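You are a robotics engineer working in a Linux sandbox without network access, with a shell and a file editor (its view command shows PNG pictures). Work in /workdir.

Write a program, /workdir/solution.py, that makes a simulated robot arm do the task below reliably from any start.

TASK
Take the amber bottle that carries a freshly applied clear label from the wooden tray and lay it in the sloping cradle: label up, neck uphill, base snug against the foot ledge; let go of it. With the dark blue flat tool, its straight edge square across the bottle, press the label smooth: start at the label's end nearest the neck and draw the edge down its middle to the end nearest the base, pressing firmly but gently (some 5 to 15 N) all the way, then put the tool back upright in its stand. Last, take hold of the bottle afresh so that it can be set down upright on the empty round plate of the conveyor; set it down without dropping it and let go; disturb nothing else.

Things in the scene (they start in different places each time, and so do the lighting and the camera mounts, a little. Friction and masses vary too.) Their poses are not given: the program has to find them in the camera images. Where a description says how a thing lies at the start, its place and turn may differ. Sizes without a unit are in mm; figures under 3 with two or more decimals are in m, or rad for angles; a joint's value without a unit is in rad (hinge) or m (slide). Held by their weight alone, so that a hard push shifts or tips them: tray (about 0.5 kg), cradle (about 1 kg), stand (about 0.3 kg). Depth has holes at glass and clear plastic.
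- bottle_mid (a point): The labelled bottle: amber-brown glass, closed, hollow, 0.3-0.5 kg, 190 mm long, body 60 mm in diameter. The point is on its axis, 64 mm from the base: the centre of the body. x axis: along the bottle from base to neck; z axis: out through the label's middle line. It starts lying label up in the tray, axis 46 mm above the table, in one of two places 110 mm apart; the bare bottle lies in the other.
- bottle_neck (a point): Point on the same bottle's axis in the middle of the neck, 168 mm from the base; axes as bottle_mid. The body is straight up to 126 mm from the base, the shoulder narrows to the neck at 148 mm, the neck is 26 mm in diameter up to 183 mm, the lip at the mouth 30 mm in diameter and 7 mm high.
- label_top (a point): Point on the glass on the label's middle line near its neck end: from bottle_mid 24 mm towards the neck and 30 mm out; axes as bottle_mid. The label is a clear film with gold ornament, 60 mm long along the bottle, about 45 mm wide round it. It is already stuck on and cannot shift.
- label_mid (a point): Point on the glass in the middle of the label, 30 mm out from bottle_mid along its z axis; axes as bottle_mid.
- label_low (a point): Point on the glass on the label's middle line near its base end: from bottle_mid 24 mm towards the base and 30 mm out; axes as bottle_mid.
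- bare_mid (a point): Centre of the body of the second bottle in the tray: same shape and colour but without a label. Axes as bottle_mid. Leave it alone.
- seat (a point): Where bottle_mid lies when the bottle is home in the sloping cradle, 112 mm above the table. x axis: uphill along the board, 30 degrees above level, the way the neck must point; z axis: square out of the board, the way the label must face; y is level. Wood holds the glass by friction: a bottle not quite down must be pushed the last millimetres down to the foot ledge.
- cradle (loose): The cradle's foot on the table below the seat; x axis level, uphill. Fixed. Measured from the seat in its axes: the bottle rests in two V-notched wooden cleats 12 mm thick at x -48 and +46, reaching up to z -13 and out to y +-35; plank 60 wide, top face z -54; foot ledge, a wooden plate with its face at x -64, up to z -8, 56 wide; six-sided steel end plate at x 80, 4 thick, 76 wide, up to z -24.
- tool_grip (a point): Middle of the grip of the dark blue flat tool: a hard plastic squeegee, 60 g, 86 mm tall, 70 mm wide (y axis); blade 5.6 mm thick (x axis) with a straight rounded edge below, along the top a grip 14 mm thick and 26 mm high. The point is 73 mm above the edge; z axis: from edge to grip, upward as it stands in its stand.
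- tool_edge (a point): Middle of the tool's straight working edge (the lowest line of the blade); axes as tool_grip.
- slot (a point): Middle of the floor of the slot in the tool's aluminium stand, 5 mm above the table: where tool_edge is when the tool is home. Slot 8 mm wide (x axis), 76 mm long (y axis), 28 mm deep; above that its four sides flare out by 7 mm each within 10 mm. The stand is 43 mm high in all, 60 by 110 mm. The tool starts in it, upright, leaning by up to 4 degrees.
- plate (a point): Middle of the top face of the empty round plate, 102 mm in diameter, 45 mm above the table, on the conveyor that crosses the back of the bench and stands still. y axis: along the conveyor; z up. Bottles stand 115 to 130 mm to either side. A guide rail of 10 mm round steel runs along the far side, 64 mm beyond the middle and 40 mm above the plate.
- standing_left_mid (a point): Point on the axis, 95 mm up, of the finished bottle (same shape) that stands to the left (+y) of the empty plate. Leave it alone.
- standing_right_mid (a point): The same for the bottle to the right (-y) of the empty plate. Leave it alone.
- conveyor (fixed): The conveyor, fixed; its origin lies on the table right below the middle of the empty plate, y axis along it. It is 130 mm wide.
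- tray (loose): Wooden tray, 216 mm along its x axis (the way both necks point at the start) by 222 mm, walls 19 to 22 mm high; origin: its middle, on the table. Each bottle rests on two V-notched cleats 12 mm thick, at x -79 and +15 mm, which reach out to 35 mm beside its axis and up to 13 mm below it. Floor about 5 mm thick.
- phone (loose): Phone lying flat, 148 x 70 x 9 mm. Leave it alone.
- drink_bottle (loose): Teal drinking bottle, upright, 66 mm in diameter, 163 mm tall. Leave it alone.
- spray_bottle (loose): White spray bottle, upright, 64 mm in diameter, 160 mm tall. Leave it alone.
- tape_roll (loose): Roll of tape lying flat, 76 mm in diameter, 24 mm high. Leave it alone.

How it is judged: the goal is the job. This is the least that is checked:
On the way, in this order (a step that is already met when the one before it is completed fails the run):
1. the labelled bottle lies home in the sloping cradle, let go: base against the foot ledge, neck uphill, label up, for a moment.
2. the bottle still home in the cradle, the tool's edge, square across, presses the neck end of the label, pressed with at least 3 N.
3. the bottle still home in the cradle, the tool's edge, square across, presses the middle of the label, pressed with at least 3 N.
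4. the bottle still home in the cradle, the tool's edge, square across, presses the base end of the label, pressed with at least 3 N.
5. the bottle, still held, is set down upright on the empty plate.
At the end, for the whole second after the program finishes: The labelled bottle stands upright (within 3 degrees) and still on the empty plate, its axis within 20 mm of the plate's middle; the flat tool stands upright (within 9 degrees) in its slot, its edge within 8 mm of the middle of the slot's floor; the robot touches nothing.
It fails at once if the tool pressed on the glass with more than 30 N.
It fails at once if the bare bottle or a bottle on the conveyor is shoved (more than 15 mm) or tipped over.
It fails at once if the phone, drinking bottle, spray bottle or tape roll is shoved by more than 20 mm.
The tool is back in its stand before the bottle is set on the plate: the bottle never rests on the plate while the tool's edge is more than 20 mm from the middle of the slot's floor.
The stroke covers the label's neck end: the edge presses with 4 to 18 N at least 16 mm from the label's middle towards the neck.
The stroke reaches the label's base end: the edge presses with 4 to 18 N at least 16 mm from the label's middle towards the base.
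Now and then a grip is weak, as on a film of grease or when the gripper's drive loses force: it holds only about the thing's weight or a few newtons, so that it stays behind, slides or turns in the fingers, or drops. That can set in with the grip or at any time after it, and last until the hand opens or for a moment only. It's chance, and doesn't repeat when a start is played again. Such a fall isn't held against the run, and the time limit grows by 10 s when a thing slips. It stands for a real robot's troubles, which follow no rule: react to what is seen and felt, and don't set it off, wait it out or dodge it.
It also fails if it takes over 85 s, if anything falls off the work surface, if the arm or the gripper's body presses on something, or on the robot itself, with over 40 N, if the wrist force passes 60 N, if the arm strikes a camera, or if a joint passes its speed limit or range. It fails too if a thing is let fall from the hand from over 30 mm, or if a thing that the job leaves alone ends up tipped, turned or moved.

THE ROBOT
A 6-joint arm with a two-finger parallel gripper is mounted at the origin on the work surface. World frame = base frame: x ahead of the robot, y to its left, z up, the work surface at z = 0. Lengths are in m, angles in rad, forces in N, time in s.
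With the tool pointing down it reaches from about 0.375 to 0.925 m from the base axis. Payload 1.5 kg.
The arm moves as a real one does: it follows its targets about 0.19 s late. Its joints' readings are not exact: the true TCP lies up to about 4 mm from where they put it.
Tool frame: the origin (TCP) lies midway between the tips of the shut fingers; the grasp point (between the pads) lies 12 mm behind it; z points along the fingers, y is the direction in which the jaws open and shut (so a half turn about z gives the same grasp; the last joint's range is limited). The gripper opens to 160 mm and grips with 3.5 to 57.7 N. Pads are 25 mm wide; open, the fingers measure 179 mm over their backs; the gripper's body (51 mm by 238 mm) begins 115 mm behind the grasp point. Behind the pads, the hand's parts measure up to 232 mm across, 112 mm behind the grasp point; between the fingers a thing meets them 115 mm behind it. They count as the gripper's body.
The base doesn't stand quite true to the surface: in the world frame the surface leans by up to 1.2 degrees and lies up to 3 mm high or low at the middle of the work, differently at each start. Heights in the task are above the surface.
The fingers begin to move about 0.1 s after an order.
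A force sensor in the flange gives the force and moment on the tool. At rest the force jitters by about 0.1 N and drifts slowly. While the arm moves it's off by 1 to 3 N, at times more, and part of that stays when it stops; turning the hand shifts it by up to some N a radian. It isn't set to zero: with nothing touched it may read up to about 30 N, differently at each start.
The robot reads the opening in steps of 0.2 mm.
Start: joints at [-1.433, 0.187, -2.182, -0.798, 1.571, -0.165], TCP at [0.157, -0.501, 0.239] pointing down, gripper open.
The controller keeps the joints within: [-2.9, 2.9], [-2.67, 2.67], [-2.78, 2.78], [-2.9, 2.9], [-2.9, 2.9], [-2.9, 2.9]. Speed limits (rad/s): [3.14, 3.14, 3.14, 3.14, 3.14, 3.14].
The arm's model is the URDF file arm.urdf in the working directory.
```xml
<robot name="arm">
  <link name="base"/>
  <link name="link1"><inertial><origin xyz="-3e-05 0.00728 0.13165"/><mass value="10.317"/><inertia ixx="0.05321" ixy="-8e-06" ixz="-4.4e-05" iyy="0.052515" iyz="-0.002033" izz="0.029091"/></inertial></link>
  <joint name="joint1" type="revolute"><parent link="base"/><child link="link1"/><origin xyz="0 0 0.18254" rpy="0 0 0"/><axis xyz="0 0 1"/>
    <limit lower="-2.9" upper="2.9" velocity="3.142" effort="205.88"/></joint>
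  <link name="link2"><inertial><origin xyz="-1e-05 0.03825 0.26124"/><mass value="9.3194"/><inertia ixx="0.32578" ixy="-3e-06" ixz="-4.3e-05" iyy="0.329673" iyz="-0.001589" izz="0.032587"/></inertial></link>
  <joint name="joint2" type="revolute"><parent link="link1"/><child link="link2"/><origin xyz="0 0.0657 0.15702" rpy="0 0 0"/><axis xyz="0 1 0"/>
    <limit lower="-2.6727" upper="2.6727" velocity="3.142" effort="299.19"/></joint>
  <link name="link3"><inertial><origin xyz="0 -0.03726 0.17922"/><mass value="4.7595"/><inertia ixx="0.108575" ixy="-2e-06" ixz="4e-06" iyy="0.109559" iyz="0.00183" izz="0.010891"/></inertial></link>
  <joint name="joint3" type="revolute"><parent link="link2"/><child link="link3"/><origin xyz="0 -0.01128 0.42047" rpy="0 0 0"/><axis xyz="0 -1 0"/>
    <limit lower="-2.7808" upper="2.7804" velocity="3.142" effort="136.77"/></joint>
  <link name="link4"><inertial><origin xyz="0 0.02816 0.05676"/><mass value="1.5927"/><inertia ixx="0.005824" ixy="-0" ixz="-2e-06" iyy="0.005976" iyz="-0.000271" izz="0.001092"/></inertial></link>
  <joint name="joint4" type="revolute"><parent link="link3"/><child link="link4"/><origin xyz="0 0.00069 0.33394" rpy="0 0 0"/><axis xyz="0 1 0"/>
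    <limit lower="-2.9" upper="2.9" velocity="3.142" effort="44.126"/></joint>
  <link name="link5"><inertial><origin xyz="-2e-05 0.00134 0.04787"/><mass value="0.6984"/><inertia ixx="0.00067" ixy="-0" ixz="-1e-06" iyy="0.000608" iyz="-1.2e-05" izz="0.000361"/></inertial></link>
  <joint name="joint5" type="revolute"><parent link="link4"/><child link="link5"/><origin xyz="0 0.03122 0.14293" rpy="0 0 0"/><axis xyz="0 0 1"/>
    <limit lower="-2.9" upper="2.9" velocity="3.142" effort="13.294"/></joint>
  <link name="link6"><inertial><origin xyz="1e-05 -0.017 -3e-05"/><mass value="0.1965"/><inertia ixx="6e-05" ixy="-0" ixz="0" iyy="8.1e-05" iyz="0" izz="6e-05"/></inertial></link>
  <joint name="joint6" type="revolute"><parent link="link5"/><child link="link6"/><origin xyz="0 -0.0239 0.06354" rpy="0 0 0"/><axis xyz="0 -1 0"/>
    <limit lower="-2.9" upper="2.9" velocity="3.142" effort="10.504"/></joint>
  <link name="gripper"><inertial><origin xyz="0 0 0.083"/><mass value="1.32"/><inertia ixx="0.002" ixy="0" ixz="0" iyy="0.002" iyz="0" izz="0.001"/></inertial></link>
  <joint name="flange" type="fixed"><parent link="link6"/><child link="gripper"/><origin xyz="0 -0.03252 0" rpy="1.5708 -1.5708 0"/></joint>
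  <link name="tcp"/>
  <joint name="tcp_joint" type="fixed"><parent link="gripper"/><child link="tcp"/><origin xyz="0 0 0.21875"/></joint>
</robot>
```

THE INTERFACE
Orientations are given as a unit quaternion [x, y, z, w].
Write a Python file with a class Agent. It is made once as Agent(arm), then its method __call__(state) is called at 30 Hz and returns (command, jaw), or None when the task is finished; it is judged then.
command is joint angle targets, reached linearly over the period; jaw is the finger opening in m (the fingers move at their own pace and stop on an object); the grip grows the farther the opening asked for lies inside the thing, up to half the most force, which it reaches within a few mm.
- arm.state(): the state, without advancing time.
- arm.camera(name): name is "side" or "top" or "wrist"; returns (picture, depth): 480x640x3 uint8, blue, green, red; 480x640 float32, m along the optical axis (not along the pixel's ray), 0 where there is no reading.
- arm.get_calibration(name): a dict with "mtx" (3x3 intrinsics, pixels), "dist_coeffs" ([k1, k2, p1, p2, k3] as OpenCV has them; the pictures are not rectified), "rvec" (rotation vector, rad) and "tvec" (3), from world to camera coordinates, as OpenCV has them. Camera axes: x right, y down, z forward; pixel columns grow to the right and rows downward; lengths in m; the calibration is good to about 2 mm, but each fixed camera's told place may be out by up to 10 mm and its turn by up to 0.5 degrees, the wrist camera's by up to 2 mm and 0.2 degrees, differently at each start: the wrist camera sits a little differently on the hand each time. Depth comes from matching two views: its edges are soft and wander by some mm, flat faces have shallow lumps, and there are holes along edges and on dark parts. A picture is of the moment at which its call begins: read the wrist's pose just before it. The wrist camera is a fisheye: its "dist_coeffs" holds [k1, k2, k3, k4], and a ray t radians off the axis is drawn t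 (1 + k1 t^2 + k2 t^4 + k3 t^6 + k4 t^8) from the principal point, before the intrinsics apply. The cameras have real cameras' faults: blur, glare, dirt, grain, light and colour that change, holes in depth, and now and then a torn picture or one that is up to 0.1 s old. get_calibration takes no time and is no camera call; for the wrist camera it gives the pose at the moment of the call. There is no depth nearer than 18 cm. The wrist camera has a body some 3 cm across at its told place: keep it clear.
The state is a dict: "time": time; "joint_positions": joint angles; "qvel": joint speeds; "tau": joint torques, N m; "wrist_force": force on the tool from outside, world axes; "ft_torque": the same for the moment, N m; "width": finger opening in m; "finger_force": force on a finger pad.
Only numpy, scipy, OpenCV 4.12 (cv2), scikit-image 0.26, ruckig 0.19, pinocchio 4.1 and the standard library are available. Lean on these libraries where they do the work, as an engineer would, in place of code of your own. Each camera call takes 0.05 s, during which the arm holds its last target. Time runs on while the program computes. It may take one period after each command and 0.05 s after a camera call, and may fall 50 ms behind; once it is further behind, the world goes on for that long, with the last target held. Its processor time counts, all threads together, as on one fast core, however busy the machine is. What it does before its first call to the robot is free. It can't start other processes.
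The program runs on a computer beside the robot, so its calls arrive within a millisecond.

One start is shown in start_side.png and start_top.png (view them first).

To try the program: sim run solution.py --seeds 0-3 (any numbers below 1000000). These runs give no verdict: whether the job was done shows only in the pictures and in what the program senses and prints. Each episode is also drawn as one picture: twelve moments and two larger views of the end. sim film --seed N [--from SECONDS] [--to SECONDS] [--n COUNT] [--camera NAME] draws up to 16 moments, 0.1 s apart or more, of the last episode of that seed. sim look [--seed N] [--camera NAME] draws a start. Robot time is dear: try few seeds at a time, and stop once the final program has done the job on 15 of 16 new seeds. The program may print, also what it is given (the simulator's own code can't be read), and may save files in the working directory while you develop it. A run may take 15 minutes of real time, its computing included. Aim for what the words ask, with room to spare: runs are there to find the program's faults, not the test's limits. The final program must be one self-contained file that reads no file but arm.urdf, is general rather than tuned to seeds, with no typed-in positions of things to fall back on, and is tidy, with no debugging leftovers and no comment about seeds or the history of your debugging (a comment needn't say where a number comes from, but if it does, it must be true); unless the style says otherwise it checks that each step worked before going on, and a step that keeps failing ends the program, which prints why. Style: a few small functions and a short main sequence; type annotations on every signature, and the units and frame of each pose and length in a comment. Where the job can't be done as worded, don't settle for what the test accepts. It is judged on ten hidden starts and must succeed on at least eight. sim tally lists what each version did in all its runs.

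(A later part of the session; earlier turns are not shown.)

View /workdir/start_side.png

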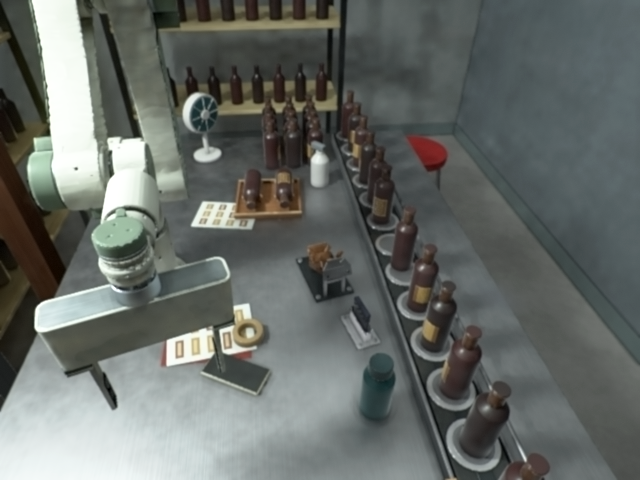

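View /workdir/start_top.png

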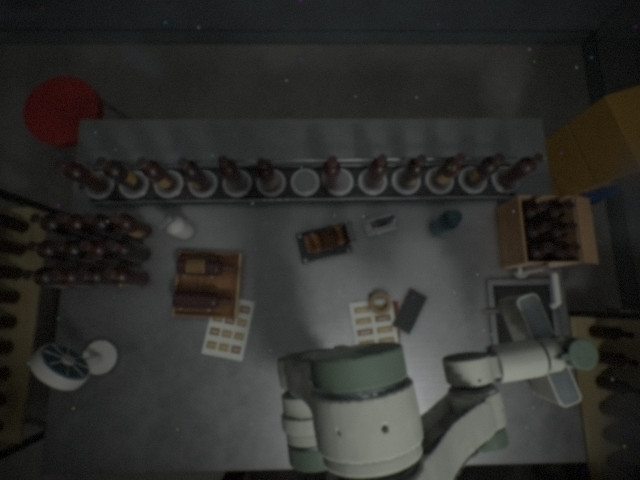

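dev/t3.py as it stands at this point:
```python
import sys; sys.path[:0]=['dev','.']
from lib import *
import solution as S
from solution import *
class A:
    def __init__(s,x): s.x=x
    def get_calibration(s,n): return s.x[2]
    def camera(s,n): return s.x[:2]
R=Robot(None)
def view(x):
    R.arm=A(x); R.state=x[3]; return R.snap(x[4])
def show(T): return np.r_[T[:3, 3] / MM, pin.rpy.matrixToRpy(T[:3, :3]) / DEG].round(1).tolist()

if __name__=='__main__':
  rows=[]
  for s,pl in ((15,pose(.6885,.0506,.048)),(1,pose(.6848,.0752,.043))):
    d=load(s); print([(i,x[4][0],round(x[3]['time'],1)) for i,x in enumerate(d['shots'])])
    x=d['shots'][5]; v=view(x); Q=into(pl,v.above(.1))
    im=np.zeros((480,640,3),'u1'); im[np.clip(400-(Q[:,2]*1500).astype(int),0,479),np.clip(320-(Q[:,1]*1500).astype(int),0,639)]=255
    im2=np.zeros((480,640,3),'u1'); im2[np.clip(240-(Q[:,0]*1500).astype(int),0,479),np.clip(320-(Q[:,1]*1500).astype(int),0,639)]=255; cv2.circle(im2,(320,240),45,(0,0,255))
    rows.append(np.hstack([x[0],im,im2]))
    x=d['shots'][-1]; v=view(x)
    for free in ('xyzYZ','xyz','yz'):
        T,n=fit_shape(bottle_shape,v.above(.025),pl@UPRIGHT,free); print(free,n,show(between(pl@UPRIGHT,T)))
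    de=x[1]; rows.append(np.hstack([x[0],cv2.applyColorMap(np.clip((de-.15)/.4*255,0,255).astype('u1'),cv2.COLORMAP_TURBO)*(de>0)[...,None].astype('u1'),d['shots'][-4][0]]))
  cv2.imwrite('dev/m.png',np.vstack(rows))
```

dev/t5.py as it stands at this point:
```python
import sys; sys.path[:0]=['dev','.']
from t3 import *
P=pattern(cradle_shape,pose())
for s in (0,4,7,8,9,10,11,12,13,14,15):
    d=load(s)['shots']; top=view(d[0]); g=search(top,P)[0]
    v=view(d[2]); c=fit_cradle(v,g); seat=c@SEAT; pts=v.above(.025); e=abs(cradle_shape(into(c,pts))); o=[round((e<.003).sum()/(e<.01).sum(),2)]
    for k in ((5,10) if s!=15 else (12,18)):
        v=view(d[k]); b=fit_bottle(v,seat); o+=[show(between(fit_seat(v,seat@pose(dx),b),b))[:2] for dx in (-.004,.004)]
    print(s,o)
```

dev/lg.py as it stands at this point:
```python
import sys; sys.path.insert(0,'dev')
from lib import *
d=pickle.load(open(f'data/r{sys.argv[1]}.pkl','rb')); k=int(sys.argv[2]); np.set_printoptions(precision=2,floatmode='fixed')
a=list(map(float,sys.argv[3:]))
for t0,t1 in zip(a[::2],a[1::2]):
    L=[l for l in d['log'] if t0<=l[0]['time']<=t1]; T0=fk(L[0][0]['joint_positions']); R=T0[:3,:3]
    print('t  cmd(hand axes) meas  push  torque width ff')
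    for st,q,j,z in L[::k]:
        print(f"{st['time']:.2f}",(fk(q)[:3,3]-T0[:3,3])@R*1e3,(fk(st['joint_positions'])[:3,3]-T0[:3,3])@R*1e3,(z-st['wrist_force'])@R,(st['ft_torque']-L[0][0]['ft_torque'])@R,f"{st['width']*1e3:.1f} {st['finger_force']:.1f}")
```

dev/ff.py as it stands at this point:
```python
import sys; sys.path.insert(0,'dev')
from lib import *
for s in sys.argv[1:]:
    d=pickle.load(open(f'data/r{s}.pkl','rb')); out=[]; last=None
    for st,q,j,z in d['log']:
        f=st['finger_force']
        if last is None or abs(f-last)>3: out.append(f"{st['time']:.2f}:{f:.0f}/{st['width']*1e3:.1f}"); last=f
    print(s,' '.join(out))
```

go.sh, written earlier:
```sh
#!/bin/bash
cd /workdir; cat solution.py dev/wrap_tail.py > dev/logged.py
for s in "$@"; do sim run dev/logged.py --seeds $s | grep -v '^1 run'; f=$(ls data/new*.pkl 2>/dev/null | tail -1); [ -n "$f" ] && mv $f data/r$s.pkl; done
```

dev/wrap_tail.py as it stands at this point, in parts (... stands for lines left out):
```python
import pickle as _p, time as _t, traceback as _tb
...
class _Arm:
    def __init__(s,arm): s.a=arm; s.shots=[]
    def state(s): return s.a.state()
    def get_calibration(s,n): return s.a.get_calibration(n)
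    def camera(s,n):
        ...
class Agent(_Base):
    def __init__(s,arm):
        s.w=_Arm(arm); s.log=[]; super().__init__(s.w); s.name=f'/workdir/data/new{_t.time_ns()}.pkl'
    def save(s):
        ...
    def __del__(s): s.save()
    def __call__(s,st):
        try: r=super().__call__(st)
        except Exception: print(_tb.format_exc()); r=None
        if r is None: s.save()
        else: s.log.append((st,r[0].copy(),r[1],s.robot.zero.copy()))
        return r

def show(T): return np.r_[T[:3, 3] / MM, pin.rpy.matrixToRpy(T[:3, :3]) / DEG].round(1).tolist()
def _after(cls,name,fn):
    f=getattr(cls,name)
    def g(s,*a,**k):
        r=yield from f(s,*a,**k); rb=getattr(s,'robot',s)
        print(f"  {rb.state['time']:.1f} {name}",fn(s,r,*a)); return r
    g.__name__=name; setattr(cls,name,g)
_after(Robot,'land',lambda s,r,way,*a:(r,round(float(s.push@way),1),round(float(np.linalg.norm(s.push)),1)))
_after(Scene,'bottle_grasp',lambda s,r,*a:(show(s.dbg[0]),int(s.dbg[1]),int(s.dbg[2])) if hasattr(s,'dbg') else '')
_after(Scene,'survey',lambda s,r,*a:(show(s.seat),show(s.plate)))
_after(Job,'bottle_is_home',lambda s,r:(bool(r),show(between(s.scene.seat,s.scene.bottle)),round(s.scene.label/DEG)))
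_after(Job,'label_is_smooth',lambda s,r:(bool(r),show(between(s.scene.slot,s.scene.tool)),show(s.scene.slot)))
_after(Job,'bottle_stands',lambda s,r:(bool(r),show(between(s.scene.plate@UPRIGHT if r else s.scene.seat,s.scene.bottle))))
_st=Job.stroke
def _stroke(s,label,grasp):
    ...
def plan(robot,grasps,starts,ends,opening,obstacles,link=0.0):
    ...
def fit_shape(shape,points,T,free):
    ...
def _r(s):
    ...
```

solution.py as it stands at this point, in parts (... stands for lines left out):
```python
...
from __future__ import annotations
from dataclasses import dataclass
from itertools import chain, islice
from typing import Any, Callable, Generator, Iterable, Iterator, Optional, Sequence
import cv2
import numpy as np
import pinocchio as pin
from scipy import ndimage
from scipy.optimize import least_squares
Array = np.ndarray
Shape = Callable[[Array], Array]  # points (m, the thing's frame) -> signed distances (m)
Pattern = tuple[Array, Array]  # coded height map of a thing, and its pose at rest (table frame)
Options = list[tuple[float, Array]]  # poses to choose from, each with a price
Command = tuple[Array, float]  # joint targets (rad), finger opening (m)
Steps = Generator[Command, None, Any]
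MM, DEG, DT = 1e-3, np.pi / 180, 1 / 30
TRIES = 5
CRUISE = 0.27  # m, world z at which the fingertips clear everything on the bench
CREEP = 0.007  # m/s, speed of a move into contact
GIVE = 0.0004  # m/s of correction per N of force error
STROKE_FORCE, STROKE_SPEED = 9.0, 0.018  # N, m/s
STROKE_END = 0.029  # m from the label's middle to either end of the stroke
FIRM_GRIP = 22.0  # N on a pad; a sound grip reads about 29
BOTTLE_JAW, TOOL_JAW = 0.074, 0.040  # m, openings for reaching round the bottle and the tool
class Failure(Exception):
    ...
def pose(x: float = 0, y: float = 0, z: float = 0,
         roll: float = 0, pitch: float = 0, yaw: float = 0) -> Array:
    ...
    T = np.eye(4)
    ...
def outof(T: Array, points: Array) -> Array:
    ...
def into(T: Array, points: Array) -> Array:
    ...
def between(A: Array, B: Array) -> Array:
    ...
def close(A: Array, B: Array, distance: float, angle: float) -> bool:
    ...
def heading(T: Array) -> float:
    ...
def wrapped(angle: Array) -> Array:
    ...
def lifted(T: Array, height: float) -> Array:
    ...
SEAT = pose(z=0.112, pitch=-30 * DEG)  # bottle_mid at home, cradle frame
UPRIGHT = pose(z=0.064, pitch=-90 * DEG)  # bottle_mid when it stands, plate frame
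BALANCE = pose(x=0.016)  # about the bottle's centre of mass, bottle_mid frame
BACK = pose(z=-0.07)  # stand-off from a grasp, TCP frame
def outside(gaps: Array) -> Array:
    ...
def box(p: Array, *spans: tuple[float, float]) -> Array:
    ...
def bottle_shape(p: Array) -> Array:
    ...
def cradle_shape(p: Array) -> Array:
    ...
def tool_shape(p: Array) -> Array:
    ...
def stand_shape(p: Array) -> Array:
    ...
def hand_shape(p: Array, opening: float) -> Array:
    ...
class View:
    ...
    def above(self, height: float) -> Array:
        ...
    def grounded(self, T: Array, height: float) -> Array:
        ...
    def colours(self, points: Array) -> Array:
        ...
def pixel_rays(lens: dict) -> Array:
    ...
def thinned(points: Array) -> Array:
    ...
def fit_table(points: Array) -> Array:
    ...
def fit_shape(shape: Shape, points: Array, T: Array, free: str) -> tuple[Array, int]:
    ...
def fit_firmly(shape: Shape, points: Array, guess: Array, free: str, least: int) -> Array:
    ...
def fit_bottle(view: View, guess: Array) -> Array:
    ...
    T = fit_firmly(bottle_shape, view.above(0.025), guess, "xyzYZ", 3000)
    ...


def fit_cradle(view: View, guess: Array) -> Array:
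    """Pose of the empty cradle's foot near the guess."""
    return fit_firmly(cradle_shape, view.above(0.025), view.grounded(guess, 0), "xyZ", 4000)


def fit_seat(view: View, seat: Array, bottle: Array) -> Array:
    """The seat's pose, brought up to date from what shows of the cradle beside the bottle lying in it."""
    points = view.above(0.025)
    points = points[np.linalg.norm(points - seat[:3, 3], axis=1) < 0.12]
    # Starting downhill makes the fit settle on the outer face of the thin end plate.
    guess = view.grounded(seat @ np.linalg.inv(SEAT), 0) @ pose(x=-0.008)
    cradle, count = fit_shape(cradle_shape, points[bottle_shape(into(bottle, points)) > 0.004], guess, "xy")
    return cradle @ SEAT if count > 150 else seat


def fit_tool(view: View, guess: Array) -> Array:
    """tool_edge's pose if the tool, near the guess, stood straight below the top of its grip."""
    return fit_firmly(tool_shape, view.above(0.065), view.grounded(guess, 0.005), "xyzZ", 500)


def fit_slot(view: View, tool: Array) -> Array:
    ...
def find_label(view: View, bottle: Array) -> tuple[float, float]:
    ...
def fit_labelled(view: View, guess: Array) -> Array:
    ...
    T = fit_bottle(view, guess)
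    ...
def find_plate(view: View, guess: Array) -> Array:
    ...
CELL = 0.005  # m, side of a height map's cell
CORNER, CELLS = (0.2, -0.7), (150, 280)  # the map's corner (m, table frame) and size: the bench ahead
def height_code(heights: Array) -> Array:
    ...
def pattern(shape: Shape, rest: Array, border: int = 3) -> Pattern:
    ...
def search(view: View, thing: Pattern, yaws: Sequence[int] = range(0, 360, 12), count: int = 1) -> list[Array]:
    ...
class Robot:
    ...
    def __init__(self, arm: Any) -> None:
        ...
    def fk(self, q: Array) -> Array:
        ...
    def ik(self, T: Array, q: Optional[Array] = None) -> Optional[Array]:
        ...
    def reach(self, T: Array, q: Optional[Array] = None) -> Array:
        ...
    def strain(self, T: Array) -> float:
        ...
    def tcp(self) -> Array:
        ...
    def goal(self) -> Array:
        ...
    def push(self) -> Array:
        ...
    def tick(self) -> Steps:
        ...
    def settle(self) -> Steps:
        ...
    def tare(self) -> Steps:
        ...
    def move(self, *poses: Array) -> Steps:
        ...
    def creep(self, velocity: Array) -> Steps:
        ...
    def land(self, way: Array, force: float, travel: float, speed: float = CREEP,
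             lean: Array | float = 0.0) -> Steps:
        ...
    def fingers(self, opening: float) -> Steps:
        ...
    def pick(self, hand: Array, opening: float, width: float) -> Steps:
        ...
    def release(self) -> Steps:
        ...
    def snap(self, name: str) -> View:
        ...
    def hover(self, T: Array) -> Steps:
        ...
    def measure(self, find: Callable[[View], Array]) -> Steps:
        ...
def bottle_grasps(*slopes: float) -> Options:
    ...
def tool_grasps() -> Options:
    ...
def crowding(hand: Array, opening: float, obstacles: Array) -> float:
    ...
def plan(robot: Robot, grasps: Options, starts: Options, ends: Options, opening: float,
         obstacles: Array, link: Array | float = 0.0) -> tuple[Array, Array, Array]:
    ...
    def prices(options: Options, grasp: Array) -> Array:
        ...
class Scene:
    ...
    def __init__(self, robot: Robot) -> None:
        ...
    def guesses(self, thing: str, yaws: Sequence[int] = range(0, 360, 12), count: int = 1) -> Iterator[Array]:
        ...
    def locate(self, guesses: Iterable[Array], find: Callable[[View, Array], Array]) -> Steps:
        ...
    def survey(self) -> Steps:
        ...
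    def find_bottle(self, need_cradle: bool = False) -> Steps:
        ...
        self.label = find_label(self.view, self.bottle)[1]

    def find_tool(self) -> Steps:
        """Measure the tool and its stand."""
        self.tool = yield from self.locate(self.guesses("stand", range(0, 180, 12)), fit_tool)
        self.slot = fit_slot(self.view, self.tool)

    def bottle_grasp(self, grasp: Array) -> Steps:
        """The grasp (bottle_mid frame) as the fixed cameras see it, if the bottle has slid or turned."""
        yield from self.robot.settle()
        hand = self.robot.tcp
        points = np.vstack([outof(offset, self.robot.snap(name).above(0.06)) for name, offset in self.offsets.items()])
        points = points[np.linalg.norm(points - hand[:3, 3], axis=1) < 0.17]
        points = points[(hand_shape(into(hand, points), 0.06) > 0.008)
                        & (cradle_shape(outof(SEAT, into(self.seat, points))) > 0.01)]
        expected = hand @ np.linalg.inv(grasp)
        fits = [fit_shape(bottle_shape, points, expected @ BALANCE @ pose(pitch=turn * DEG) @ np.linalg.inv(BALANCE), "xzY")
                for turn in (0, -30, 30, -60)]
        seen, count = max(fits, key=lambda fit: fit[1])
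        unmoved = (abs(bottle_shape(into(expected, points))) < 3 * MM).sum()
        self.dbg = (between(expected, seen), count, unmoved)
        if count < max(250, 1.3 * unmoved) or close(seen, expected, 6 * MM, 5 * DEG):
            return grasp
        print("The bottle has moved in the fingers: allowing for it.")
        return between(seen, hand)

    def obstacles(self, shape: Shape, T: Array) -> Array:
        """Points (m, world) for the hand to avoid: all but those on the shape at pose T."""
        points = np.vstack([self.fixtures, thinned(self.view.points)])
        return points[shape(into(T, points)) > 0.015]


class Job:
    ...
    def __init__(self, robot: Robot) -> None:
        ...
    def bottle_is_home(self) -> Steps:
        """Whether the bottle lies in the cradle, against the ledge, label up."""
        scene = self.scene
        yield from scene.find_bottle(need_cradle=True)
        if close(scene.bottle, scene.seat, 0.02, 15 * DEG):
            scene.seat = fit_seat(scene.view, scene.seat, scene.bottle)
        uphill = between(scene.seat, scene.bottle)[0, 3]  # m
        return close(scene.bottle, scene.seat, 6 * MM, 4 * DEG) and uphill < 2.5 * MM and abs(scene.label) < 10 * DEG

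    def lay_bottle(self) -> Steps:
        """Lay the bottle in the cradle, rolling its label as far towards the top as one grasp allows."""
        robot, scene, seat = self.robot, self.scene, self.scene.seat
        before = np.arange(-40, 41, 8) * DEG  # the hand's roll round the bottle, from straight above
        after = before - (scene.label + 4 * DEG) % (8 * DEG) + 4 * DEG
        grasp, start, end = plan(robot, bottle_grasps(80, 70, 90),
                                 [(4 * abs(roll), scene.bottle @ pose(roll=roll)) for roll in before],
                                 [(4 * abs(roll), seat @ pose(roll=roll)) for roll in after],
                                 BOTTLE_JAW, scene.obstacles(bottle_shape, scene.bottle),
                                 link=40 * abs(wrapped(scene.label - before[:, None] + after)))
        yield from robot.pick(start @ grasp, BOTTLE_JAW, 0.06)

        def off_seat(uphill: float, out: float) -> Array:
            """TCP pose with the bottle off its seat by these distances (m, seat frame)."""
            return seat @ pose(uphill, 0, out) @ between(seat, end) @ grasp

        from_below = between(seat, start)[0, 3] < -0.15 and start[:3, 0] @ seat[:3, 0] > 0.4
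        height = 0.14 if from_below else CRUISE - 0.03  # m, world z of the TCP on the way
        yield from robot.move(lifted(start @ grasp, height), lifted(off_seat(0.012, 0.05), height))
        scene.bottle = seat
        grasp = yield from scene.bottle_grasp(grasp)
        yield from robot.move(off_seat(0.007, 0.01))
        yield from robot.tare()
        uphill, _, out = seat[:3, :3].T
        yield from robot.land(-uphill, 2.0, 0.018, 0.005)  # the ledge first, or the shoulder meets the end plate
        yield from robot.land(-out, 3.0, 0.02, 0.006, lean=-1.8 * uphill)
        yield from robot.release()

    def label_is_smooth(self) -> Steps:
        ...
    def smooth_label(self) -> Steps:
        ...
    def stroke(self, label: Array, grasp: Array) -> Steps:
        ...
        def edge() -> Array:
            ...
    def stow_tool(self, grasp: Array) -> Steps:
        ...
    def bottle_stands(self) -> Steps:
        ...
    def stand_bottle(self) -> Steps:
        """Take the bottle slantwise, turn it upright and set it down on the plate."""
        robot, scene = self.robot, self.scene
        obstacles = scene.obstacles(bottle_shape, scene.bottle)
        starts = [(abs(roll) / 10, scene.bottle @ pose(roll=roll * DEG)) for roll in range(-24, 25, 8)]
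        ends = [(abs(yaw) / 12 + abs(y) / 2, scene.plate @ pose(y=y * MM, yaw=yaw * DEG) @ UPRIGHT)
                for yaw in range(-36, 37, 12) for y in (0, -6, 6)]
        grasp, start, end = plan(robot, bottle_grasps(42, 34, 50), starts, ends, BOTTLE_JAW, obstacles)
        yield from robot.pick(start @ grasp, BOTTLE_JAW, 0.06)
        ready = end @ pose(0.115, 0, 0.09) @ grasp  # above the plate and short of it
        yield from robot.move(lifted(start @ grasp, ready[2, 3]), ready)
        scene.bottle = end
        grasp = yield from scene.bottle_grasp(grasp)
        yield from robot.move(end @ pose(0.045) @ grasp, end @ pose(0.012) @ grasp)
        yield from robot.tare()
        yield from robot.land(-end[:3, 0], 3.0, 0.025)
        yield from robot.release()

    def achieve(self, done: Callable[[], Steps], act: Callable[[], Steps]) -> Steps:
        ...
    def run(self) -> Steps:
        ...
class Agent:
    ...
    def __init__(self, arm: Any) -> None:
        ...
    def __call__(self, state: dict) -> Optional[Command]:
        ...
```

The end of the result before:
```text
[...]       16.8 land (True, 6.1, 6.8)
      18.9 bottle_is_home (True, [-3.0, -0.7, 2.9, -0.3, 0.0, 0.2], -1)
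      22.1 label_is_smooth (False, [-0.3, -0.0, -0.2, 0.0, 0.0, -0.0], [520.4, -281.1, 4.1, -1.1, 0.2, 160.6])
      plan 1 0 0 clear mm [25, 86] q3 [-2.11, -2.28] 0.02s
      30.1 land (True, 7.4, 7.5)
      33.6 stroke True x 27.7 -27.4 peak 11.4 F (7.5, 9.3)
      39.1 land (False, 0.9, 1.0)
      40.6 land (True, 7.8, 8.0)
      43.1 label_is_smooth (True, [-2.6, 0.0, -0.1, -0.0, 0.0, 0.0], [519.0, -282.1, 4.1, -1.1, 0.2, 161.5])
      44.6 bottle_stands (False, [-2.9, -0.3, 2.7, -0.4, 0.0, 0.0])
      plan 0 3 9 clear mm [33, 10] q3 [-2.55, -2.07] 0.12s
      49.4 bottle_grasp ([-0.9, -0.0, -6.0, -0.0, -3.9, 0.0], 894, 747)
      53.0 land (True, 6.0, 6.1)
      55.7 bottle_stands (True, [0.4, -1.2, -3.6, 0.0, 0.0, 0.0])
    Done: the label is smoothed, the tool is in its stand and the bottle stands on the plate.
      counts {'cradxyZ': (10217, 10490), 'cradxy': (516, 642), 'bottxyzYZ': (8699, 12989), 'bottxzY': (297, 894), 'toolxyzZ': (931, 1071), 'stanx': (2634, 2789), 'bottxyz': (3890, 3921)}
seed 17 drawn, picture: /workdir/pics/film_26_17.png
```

```bash
cd /workdir; cat > dev/t5.py <<'E'
import sys; sys.path[:0]=['dev','.']
from t3 import *
P=pattern(cradle_shape,pose())
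ims=[]
for s in (0,4,7,8,9,10,11,12,13,14,15,1,16,17):
    D=load(s); d=D['shots']; top=view(d[0]); g=search(top,P)[0]
    v=view(d[2]); c=fit_cradle(v,g); seat=c@SEAT; o=[]
    for x in d:
        if x[4]=='wrist' and x[3]['time']>14 and x[3]['width']>.07:
            try: v=view(x); b=fit_bottle(v,seat)
            except Failure: continue
            if np.linalg.norm(campose(x[2])[:2,3]-seat[:2,3])>.07: continue
            X,Y,Z=into(b,v.points).T; f=(abs(X-.08)<.012)&(abs(Y)<.032)&(abs(Z+.048)<.016)
            o.append((round(82-float(np.median(X[f]))*1e3,1),int(f.sum())))
    print(s,o)
    if s in (15,1,16,17):
        off={}
        for x in d[:2]:
            w=view(x); off[x[4]]=c@np.linalg.inv(fit_shape(cradle_shape,w.above(.025),w.grounded(c,0),'xy')[0])
        L=[x for x in d if x[4]!='wrist'][-2:]; hand=fk(L[0][3]['joint_positions']); G=bottle_grasps(42,34,50)[4 if s==15 else 0][1]; B=hand@np.linalg.inv(G)
        row=[]
        for x in L:
            p=outof(off[x[4]],view(x).above(.06)); p=p[np.linalg.norm(p-hand[:3,3],axis=1)<.17]; p=p[hand_shape(into(hand,p),.06)>.008]
            for fr in ('xzY','xyzY','xyzYZ'):
                T,n=fit_shape(bottle_shape,p,B,fr); print('    ',x[4],fr,show(between(B,T)),n)
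            q=into(B,p); q=q[(abs(q[:,1])<.05)]; im=np.zeros((500,400,3),'u1'); im[np.clip(320-(q[:,0]*2000).astype(int),0,499),np.clip(200-(q[:,2]*2000).astype(int),0,399)]=255
            cv2.rectangle(im,(140,196),(260,448),(0,0,255)); cv2.rectangle(im,(174,68),(226,152),(0,0,255)); row.append(im)
        row.append(cv2.resize(L[1][0][100:350,260:460],None,fx=2,fy=2)); ims.append(np.hstack(row))
cv2.imwrite('dev/m.png',np.vstack(ims[1:]))
E
python3 dev/t5.py
```

View /workdir/dev/m.png

```text
0 [(1.0, 390), (1.2, 385)]
4 [(1.0, 383), (1.2, 410)]
7 [(0.9, 339), (1.1, 330)]
8 [(0.7, 392), (1.0, 373)]
9 [(1.2, 386), (0.8, 412)]
10 [(0.6, 325), (0.7, 369)]
11 [(1.1, 367), (1.1, 381)]
12 [(0.9, 380), (0.9, 398)]
13 [(1.1, 375), (0.9, 371)]
14 [(1.4, 393), (1.6, 356)]
15 [(0.9, 313), (1.0, 325)]
     top xzY [3.8, 0.0, -2.4, -0.0, -0.9, 0.0] 354
     top xyzY [3.8, 3.3, -1.8, 0.0, -0.7, 0.0] 417
     top xyzYZ [3.9, 4.0, -1.6, 0.0, -0.5, -0.7] 413
     side xzY [2.1, 0.0, -2.2, -0.0, 1.1, 0.0] 570
     side xyzY [2.8, 1.6, -1.4, 0.0, 0.9, 0.0] 610
     side xyzYZ [3.6, 1.7, -1.4, -0.0, 0.6, 0.7] 609
1 [(1.2, 342), (1.2, 329)]
     top xzY [2.3, 0.0, -0.3, 0.0, 1.5, 0.0] 300
     top xyzY [2.3, 0.4, -0.2, 0.0, 1.5, 0.0] 301
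     top xyzYZ [2.2, 4.5, 0.5, -0.0, 2.0, -3.2] 305
     side xzY [1.8, 0.0, -5.0, -0.0, -1.8, 0.0] 574
     side xyzY [3.2, 2.2, -4.0, 0.0, -0.5, 0.0] 623
     side xyzYZ [3.4, 2.0, -4.2, 0.0, -0.8, 0.4] 625
16 [(1.2, 348), (1.2, 346)]
     top xzY [0.2, 0.0, 2.7, 0.0, 2.3, 0.0] 309
     top xyzY [0.2, -1.5, 2.6, 0.0, 2.3, 0.0] 326
     top xyzYZ [0.3, -3.4, 2.4, 0.0, 2.2, 1.7] 323
     side xzY [-2.9, -0.0, 0.7, 0.0, -1.6, 0.0] 712
     side xyzY [-1.8, 1.5, 1.2, 0.0, -0.8, 0.0] 733
     side xyzYZ [-1.8, 1.5, 1.2, -0.0, -0.8, 0.1] 730
17 [(0.8, 330), (0.7, 331)]
     top xzY [-0.8, 0.0, -0.1, 0.0, -0.9, 0.0] 310
     top xyzY [-0.8, 0.5, -0.0, 0.0, -0.9, 0.0] 309
     top xyzYZ [-0.8, 0.7, -0.1, -0.0, -0.9, -0.2] 311
     side xzY [-1.2, 0.0, -6.6, -0.0, -2.6, 0.0] 675
     side xyzY [0.2, 2.0, -5.9, 0.0, -1.0, 0.0] 714
     side xyzYZ [0.2, 2.0, -5.9, -0.0, -1.0, -0.0] 714
```

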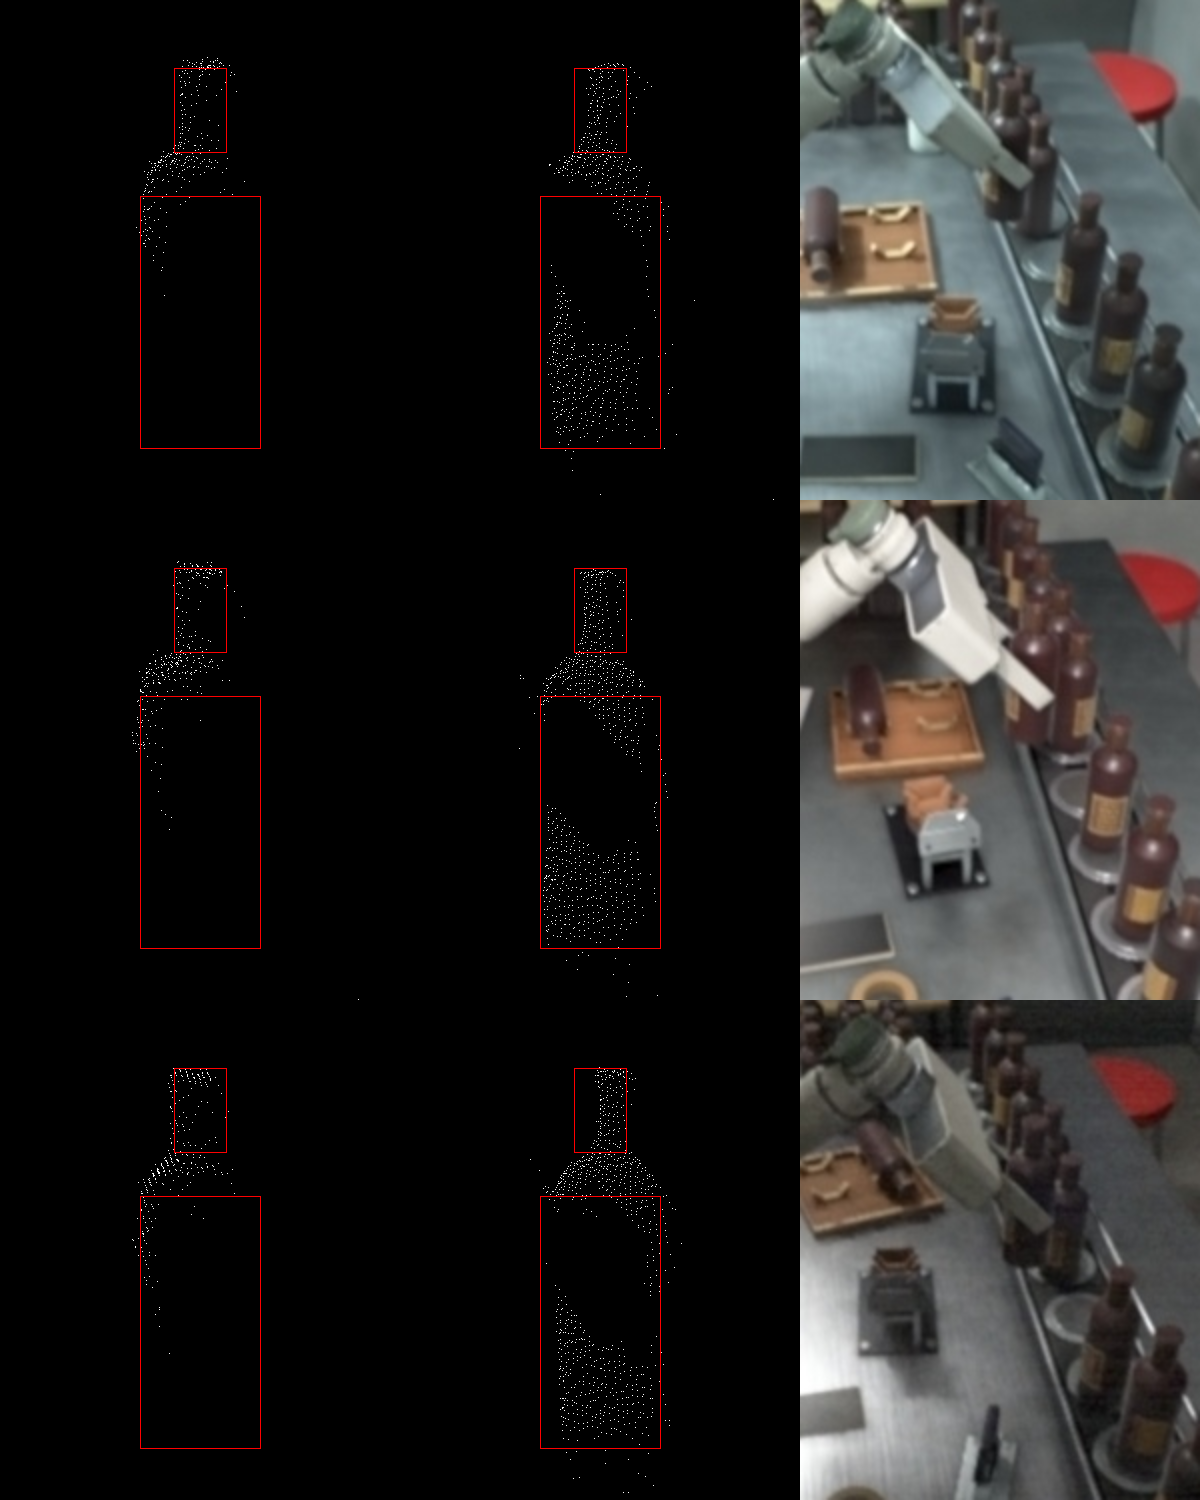

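```bash
cd /workdir; python3 - <<'E'
import re
s=open('solution.py').read()
def rep(a,b):
    global s
    assert s.count(a)==1,a
    s=s.replace(a,b)
a=s.index("def fit_seat("); b=s.index("def fit_tool(")
s=s[:a]+'''def fit_seat(view: View, bottle: Array) -> Array:
    """The seat's pose from a bottle that lies in the cradle and the end plate seen beside its neck."""
    x, y, z = into(bottle, view.points).T  # m, bottle_mid frame
    face = x[(abs(x - 0.078) < 0.016) & (abs(y) < 0.032) & (abs(z + 0.048) < 0.016)]
    if len(face) < 40:
        raise Failure("the cradle's end plate is not seen")
    home = bottle @ pose(np.median(face) - 0.081)
    return view.grounded(home @ np.linalg.inv(SEAT), 0) @ SEAT


'''+s[b:]
rep('''        if close(scene.bottle, scene.seat, 0.02, 15 * DEG):
            scene.seat = fit_seat(scene.view, scene.seat, scene.bottle)
''','''        if close(scene.bottle, scene.seat, 0.02, 6 * DEG):
            scene.seat = fit_seat(scene.view, scene.bottle)
''')
rep("6 * MM, 4 * DEG) and uphill < 2.5 * MM","5 * MM, 3 * DEG) and uphill < 1.8 * MM")
a=s.index("    def bottle_grasp(self"); b=s.index("    def obstacles(")
s=s[:a]+'''    def regauge(self, grasp: Array, camera: str) -> Steps:
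        """The TCP's pose in the bottle_mid frame: `grasp`, unless a fixed camera sees that it has changed."""
        yield from self.robot.settle()
        hand, points = self.robot.tcp, outof(self.offsets[camera], self.robot.snap(camera).above(0.06))
        points = points[np.linalg.norm(points - hand[:3, 3], axis=1) < 0.17]
        points = points[(hand_shape(into(hand, points), 0.06) > 0.008)
                        & (cradle_shape(outof(SEAT, into(self.seat, points))) > 0.01)]
        expected = hand @ np.linalg.inv(grasp)
        turned = [expected @ BALANCE @ pose(pitch=a * DEG) @ np.linalg.inv(BALANCE) for a in (0, -25, 25, -50, 50)]
        seen, count = max((fit_shape(bottle_shape, points, T, "xyzY") for T in turned), key=lambda fit: fit[1])
        seen = seen @ pose(y=-between(expected, seen)[1, 3])  # the fingers keep it centred
        self.dbg = (between(expected, seen), count, 0)
        if count < 200 or close(seen, expected, 8 * MM, 4 * DEG):
            return grasp
        print("The bottle has moved in the fingers: allowing for it.")
        return between(seen, hand)

'''+s[b:]
rep('''scene.bottle_grasp(grasp)
        yield from robot.move(off_seat(0.007, 0.01))''','''scene.regauge(grasp, "top")
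        yield from robot.move(off_seat(0.007, 0.011))''')
rep('scene.bottle_grasp(grasp)','scene.regauge(grasp, "side")')
open('solution.py','w').write(s)
s=open('dev/wrap_tail.py').read()
rep("'bottle_grasp'","'regauge'")
rep("        if r is None: s.save()\n","""        if r is not None and _F:
            h=s.robot.held is not None
            if h and not s.was: s.n+=1; s.t0=st['time']
            s.was=h
            for n,t,dur,jaw in _F:
                if h and s.n==n and t<=st['time']-s.t0<t+dur: r=(r[0],jaw)
        if r is None: s.save()
""")
rep("s.log=[]; super","s.log=[]; s.n=0; s.was=False; super")
open('dev/wrap_tail.py','w').write(s)
E
sed -i 's|> dev/logged.py|> dev/logged.py; echo "_F=${FAULT:-[]}" >> dev/logged.py|' dev/go.sh
FAULT="[(1,0.0,1,0.07),(4,2.0,0.12,0.0605)]" dev/go.sh 18 | cut -c1-200;  FAULT="[(1,1.3,1,0.07)]" dev/go.sh 19 | cut -c1-200
```

```text
seed 18: ran (62.64 s, 1.91 s of it while the program computed)
  peaks (forces smoothed over 0.04 s; joint_speed as a share of its limit): {'wrist_N': 10.19, 'joint_speed': 0.73}
  printed:
      6.0 survey ([454.6, 73.4, 115.4, 1.5, -29.7, -87.2], [681.1, 30.9, 52.4, 0.4, -1.3, -0.0])
      6.8 bottle_is_home (False, [-281.8, -58.8, 86.1, -3.2, 30.2, -3.9], 2)
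      plan 0 5 5 clear mm [11, 13] q3 [-2.44, -2.46] 0.08s
    Trouble in lay_bottle: the thing slipped out of the fingers.
      12.2 bottle_is_home (False, [-284.1, -58.5, 87.0, -3.2, 30.1, -3.8], 2)
      plan 0 5 5 clear mm [10, 15] q3 [-2.43, -2.46] 0.07s
      16.7 regauge ([0.4, 0.0, 1.1, 0.0, 0.2, 0.0], 406, 0)
      20.3 land (True, 2.9, 2.9)
      22.6 land (True, 9.1, 9.8)
      24.6 bottle_is_home (True, [0.4, 2.4, 1.3, -1.1, -0.0, 0.6], 1)
      26.5 label_is_smooth (False, [2.0, 0.0, -0.1, 0.0, 0.0, 0.0], [521.0, -171.3, 8.1, -0.3, -1.4, 25.0])
      plan 0 0 1 clear mm [21, 58] q3 [-2.27, -2.31] 0.02s
      35.5 land (True, 7.8, 8.0)
      39.1 stroke True x 27.3 -27.7 peak 10.9 F (7.8, 9.2)
      44.4 land (False, 0.3, 0.6)
      45.9 land (True, 7.3, 7.6)
      48.1 label_is_smooth (True, [0.8, 0.0, -0.0, 0.0, 0.0, 0.0], [520.8, -168.3, 8.4, -0.3, -1.3, 25.1])
      49.4 bottle_stands (False, [3.6, 2.1, 0.2, -0.9, -0.1, 0.8])
      plan 0 3 9 clear mm [34, 34] q3 [-2.5, -2.11] 0.11s
    The bottle has moved in the fingers: allowing for it.
      54.8 regauge ([-48.5, 0.0, -0.6, 0.0, 1.0, 0.0], 656, 0)
      58.3 land (True, 5.5, 5.6)
      61.1 bottle_stands (True, [1.1, -0.9, -3.5, 0.0, 0.0, 0.0])
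    Done: the label is smoothed, the tool is in its stand and the bottle stands on the plate.
      counts {'cradxyZ': (10313, 10422), 'cradxy': (506, 587), 'bottxyzYZ': (8750, 13096), 'bottxyzY': (317, 656), 'toolxyzZ': (1048, 1092), 'stanx': (2841, 3060), 'bottxyz': (4070, 4195)}
seed 18 drawn, picture: /workdir/pics/film_27_18.png
seed 19: ran (73.16 s, 2.56 s of it while the program computed)
  peaks (forces smoothed over 0.04 s; joint_speed as a share of its limit): {'wrist_N': 9.87, 'joint_speed': 0.74}
  printed:
      5.7 survey ([472.4, -9.0, 114.0, 1.2, -29.2, -94.9], [683.1, 69.7, 50.8, 0.8, -1.1, -0.0])
      6.5 bottle_is_home (False, [-361.8, -98.6, 132.7, -5.4, 30.1, -8.9], 0)
      plan 1 5 5 clear mm [9, 13] q3 [-2.37, -2.46] 0.08s
    Trouble in lay_bottle: the thing slipped out of the fingers.
    The bottle is not where it should be: searching the bench.
      20.1 bottle_is_home (False, [-28.2, 1.0, 14.0, -1.9, 12.7, -1.6], -10)
      plan 1 4 5 clear mm [16, 18] q3 [-2.33, -2.5] 0.06s
      24.4 regauge ([-0.5, 0.0, -2.1, 0.0, -0.2, 0.0], 432, 0)
      27.6 land (True, 2.9, 2.9)
      29.6 land (True, 5.6, 6.1)
      31.7 bottle_is_home (True, [0.8, 2.0, 0.4, -0.9, 0.0, 0.5], 3)
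      34.1 label_is_smooth (False, [-1.1, 0.0, -0.1, 0.0, 0.0, 0.0], [519.1, -266.5, 5.3, -1.0, 0.8, 160.3])
      plan 0 0 1 clear mm [13, 91] q3 [-2.15, -2.36] 0.02s
      43.0 land (True, 8.0, 8.1)
      46.6 stroke True x 28.2 -27.6 peak 10.7 F (7.4, 9.3)
      53.0 land (False, 0.8, 1.1)
      54.5 land (True, 7.1, 7.4)
      57.0 label_is_smooth (True, [4.9, -0.0, -0.6, 0.0, 0.0, 0.0], [517.8, -268.1, 5.2, -1.0, 0.8, 160.3])
      58.4 bottle_stands (False, [1.2, 2.3, 0.1, -0.9, 0.0, 0.4])
      plan 0 3 9 clear mm [33, 12] q3 [-2.45, -2.09] 0.14s
      65.1 regauge ([0.8, -0.0, 0.7, 0.0, -0.5, 0.0], 595, 0)
      68.7 land (True, 6.4, 6.4)
      71.5 bottle_stands (True, [0.1, 1.1, -3.4, 0.0, 0.0, 0.0])
    Done: the label is smoothed, the tool is in its stand and the bottle stands on the plate.
      counts {'cradxyZ': (9856, 9980), 'cradxy': (581, 606), 'bottxyzYZ': (349, 12548), 'bottxyzY': (431, 595), 'toolxyzZ': (1039, 1186), 'stanx': (2485, 2579), 'bottxyz': (3854, 4140)}
seed 19 drawn, picture: /workdir/pics/film_28_19.png
```

```bash
cd /workdir; python3 dev/lg.py 18 2 19.6 23; python3 dev/ff.py 18 19; sim film --seed 19 --from 9 --to 25 --n 12
```

```text
t  cmd(hand axes) meas  push  torque width ff
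19.62 [-1.06  0.02  0.18] [0.00 0.00 0.00] [-0.59  0.04 -0.34] [0.00 0.00 0.00] 59.6 28.8
19.68 [-1.39  0.02  0.24] [-0.32  0.01  0.05] [-0.57 -0.12 -0.12] [-0.02  0.01 -0.00] 59.6 28.8
19.75 [-1.72  0.02  0.30] [-0.66  0.01  0.11] [-0.39  0.14 -0.40] [-0.01  0.01 -0.01] 59.6 28.8
19.82 [-2.05  0.02  0.35] [-0.99  0.01  0.17] [-0.27 -0.20 -0.20] [-0.01  0.01 -0.02] 59.6 28.8
19.88 [-2.37  0.02  0.41] [-1.32  0.01  0.23] [-0.43 -0.15  0.06] [ 0.00  0.01 -0.00] 59.6 28.8
19.95 [-2.70  0.02  0.47] [-1.43 -0.02  0.28] [-0.88 -0.04  0.41] [-0.02  0.15 -0.01] 59.6 28.8
20.02 [-2.81  0.02  0.49] [-1.45 -0.14  0.28] [-1.41 -0.05  0.57] [-0.05  0.34 -0.03] 59.6 28.8
20.08 [-2.80  0.02  0.49] [-1.47 -0.22  0.31] [-2.48  0.08  0.81] [-0.08  0.51 -0.02] 59.6 28.8
20.15 [-2.77  0.02  0.48] [-1.50 -0.29  0.32] [-3.34 -0.22  1.19] [-0.09  0.66 -0.03] 59.6 28.9
20.22 [-2.73  0.02  0.47] [-1.79 -0.33  0.31] [-3.34 -0.10  0.99] [-0.04  0.65 -0.02] 59.6 28.8
20.28 [-2.68  0.01  0.67] [-2.16 -0.35  0.28] [-2.72  0.26  1.04] [ 0.02  0.58 -0.02] 59.6 28.8
20.35 [-2.58 -0.02  1.06] [-2.24 -0.34  0.28] [-3.02  0.50  1.03] [ 0.01  0.62 -0.00] 59.6 28.8
20.42 [-2.47 -0.04  1.44] [-2.25 -0.36  0.32] [-3.12  0.23  1.15] [-0.02  0.67 -0.01] 59.6 28.8
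20.48 [-2.36 -0.05  1.83] [-2.33 -0.41  0.48] [-3.14  0.04  1.13] [-0.04  0.69 -0.02] 59.6 28.8
20.55 [-2.29 -0.07  2.21] [-2.73 -0.48  0.71] [-2.49  0.34  1.43] [-0.01  0.57 -0.01] 59.6 28.8
20.62 [-2.22 -0.08  2.60] [-2.85 -0.56  1.00] [-2.49 -0.21  0.86] [-0.02  0.59 -0.01] 59.6 28.8
20.68 [-2.15 -0.09  3.00] [-2.81 -0.71  1.27] [-2.75 -0.28  1.10] [-0.02  0.67 -0.01] 59.6 28.8
20.75 [-2.08 -0.11  3.39] [-2.90 -0.68  1.64] [-2.28  0.41  0.88] [0.05 0.55 0.01] 59.6 28.8
20.82 [-2.01 -0.12  3.78] [-2.81 -0.51  2.15] [-2.30  0.72  0.76] [0.05 0.53 0.01] 59.6 28.8
20.88 [-1.94 -0.13  4.18] [-2.70 -0.32  2.69] [-2.08  0.30  0.48] [0.03 0.49 0.01] 59.6 28.8
20.95 [-1.87 -0.15  4.57] [-2.60 -0.18  3.21] [-1.61  0.46  0.62] [0.01 0.45 0.01] 59.6 28.8
21.02 [-1.80 -0.16  4.96] [-2.51 -0.10  3.67] [-1.55  0.11  0.20] [ 0.02  0.42 -0.01] 59.6 28.8
21.08 [-1.73 -0.18  5.36] [-2.43 -0.07  4.10] [-1.02  0.51  0.20] [0.01 0.38 0.00] 59.6 28.8
21.15 [-1.66 -0.19  5.75] [-2.35 -0.06  4.52] [-1.63  0.11  0.23] [0.02 0.36 0.00] 59.6 28.8
21.22 [-1.59 -0.20  6.14] [-2.28 -0.09  4.90] [-1.33 -0.05 -0.11] [ 0.01  0.32 -0.01] 59.6 28.8
21.28 [-1.52 -0.22  6.54] [-2.20 -0.09  5.31] [-1.00  0.15  0.53] [ 0.01  0.27 -0.02] 59.6 28.8
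21.35 [-1.45 -0.23  6.93] [-2.12 -0.08  5.71] [-0.99  0.22  0.50] [0.01 0.21 0.01] 59.6 28.8
21.42 [-1.38 -0.25  7.32] [-2.05 -0.09  6.12] [-0.85  0.36  0.09] [-0.01  0.18 -0.01] 59.6 28.8
21.48 [-1.32 -0.26  7.72] [-1.97 -0.08  6.53] [-0.61  0.29  0.04] [ 0.00  0.14 -0.01] 59.6 28.8
21.55 [-1.27 -0.28  8.12] [-1.90 -0.10  6.92] [-0.30  0.02  0.22] [ 0.01  0.09 -0.01] 59.6 28.8
21.62 [-1.25 -0.29  8.52] [-1.82 -0.10  7.32] [-0.13  0.06  0.04] [ 0.00  0.05 -0.02] 59.6 28.8
21.68 [-1.23 -0.31  8.92] [-1.75 -0.12  7.71] [-0.01  0.18  0.01] [ 0.01  0.01 -0.02] 59.6 28.8
21.75 [-1.23 -0.33  9.33] [-1.64 -0.15  8.10] [0.20 0.25 0.18] [ 0.02 -0.01 -0.03] 59.6 28.8
21.82 [-1.20 -0.36  9.73] [-1.52 -0.20  8.49] [-0.36  0.50  0.42] [ 0.03 -0.00 -0.02] 59.6 28.8
21.88 [-1.18 -0.38 10.13] [-1.44 -0.27  8.86] [-0.03  0.13  0.24] [ 0.01 -0.00 -0.02] 59.6 28.8
21.95 [-1.20 -0.41 10.54] [-1.37 -0.31  9.26] [0.55 0.26 0.14] [ 0.02  0.01 -0.03] 59.6 28.8
22.02 [-1.20 -0.43 10.94] [-1.31 -0.35  9.66] [-0.15  0.28  0.01] [ 0.01  0.00 -0.02] 59.6 28.8
22.08 [-1.21 -0.45 11.35] [-1.28 -0.37 10.06] [ 0.27  0.18 -0.06] [ 0.01  0.01 -0.02] 59.6 28.8
22.15 [-1.21 -0.47 11.76] [-1.25 -0.41 10.46] [ 0.01  0.30 -0.02] [ 0.01  0.00 -0.02] 59.6 28.8
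22.22 [-1.19 -0.50 12.16] [-1.20 -0.61 10.74] [-0.21  0.36  0.43] [ 0.05  0.02 -0.02] 59.6 28.8
22.28 [-1.19 -0.52 12.45] [-1.14 -0.85 11.00] [-0.10  0.13  1.46] [-0.05  0.03 -0.04] 59.6 28.8
22.35 [-1.20 -0.43 12.39] [-1.12 -0.94 11.12] [-0.66 -2.89  6.52] [-0.69  0.16 -0.05] 59.6 28.9
22.42 [-1.22 -0.32 12.26] [-0.93 -1.26 11.21] [-0.79 -2.39  8.29] [-0.64  0.24 -0.06] 59.6 28.9
22.48 [-1.17 -0.19 12.10] [-0.81 -1.47 11.26] [-1.73 -2.78  9.27] [-0.72  0.32 -0.07] 59.6 28.8
22.55 [-1.16 -0.12 12.01] [-0.80 -1.48 11.29] [-1.23 -2.34  9.40] [-0.64  0.32 -0.07] 59.6 28.9
22.62 [-1.16 -0.12 12.01] [-0.80 -1.48 11.28] [-1.35 -1.76  8.87] [-0.50  0.30 -0.09] 59.6 28.9
22.68 [-1.16 -0.12 12.01] [-0.69 -1.29 11.52] [-1.24  0.42  3.40] [-0.01  0.33 -0.03] 61.8 0.0
22.75 [-1.16 -0.12 12.01] [-0.67 -0.69 11.94] [-0.81 -0.16  2.53] [-0.05  0.28 -0.02] 70.3 0.0
22.82 [-1.16 -0.12 12.01] [-0.62 -0.81 11.78] [-1.00  0.13  3.32] [-0.02  0.30 -0.02] 73.0 0.0
22.88 [-1.16 -0.12 12.01] [-0.75 -0.47 12.03] [-1.53 -0.11  3.19] [-0.04  0.29 -0.03] 73.8 0.0
22.95 [-1.16 -0.12 12.01] [-0.86 -0.40 12.04] [-1.02 -0.04  3.25] [-0.02  0.28 -0.02] 74.0 0.0
18 0.00:0/159.9 9.72:29/59.6 9.96:0/61.8 14.70:29/59.6 22.68:0/61.8 29.70:29/13.8 46.00:0/16.2 52.15:29/59.6 54.38:4/60.0 54.42:0/60.4 54.52:29/59.4 58.40:0/61.6
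19 0.00:0/159.9 8.88:29/59.6 10.42:0/61.8 22.83:4/61.5 22.87:29/59.6 29.72:0/61.8 36.47:29/13.8 54.63:0/16.2 62.60:29/59.6 68.82:0/61.8
picture: /workdir/pics/part_0_19.png
```

View /workdir/pics/part_0_19.png

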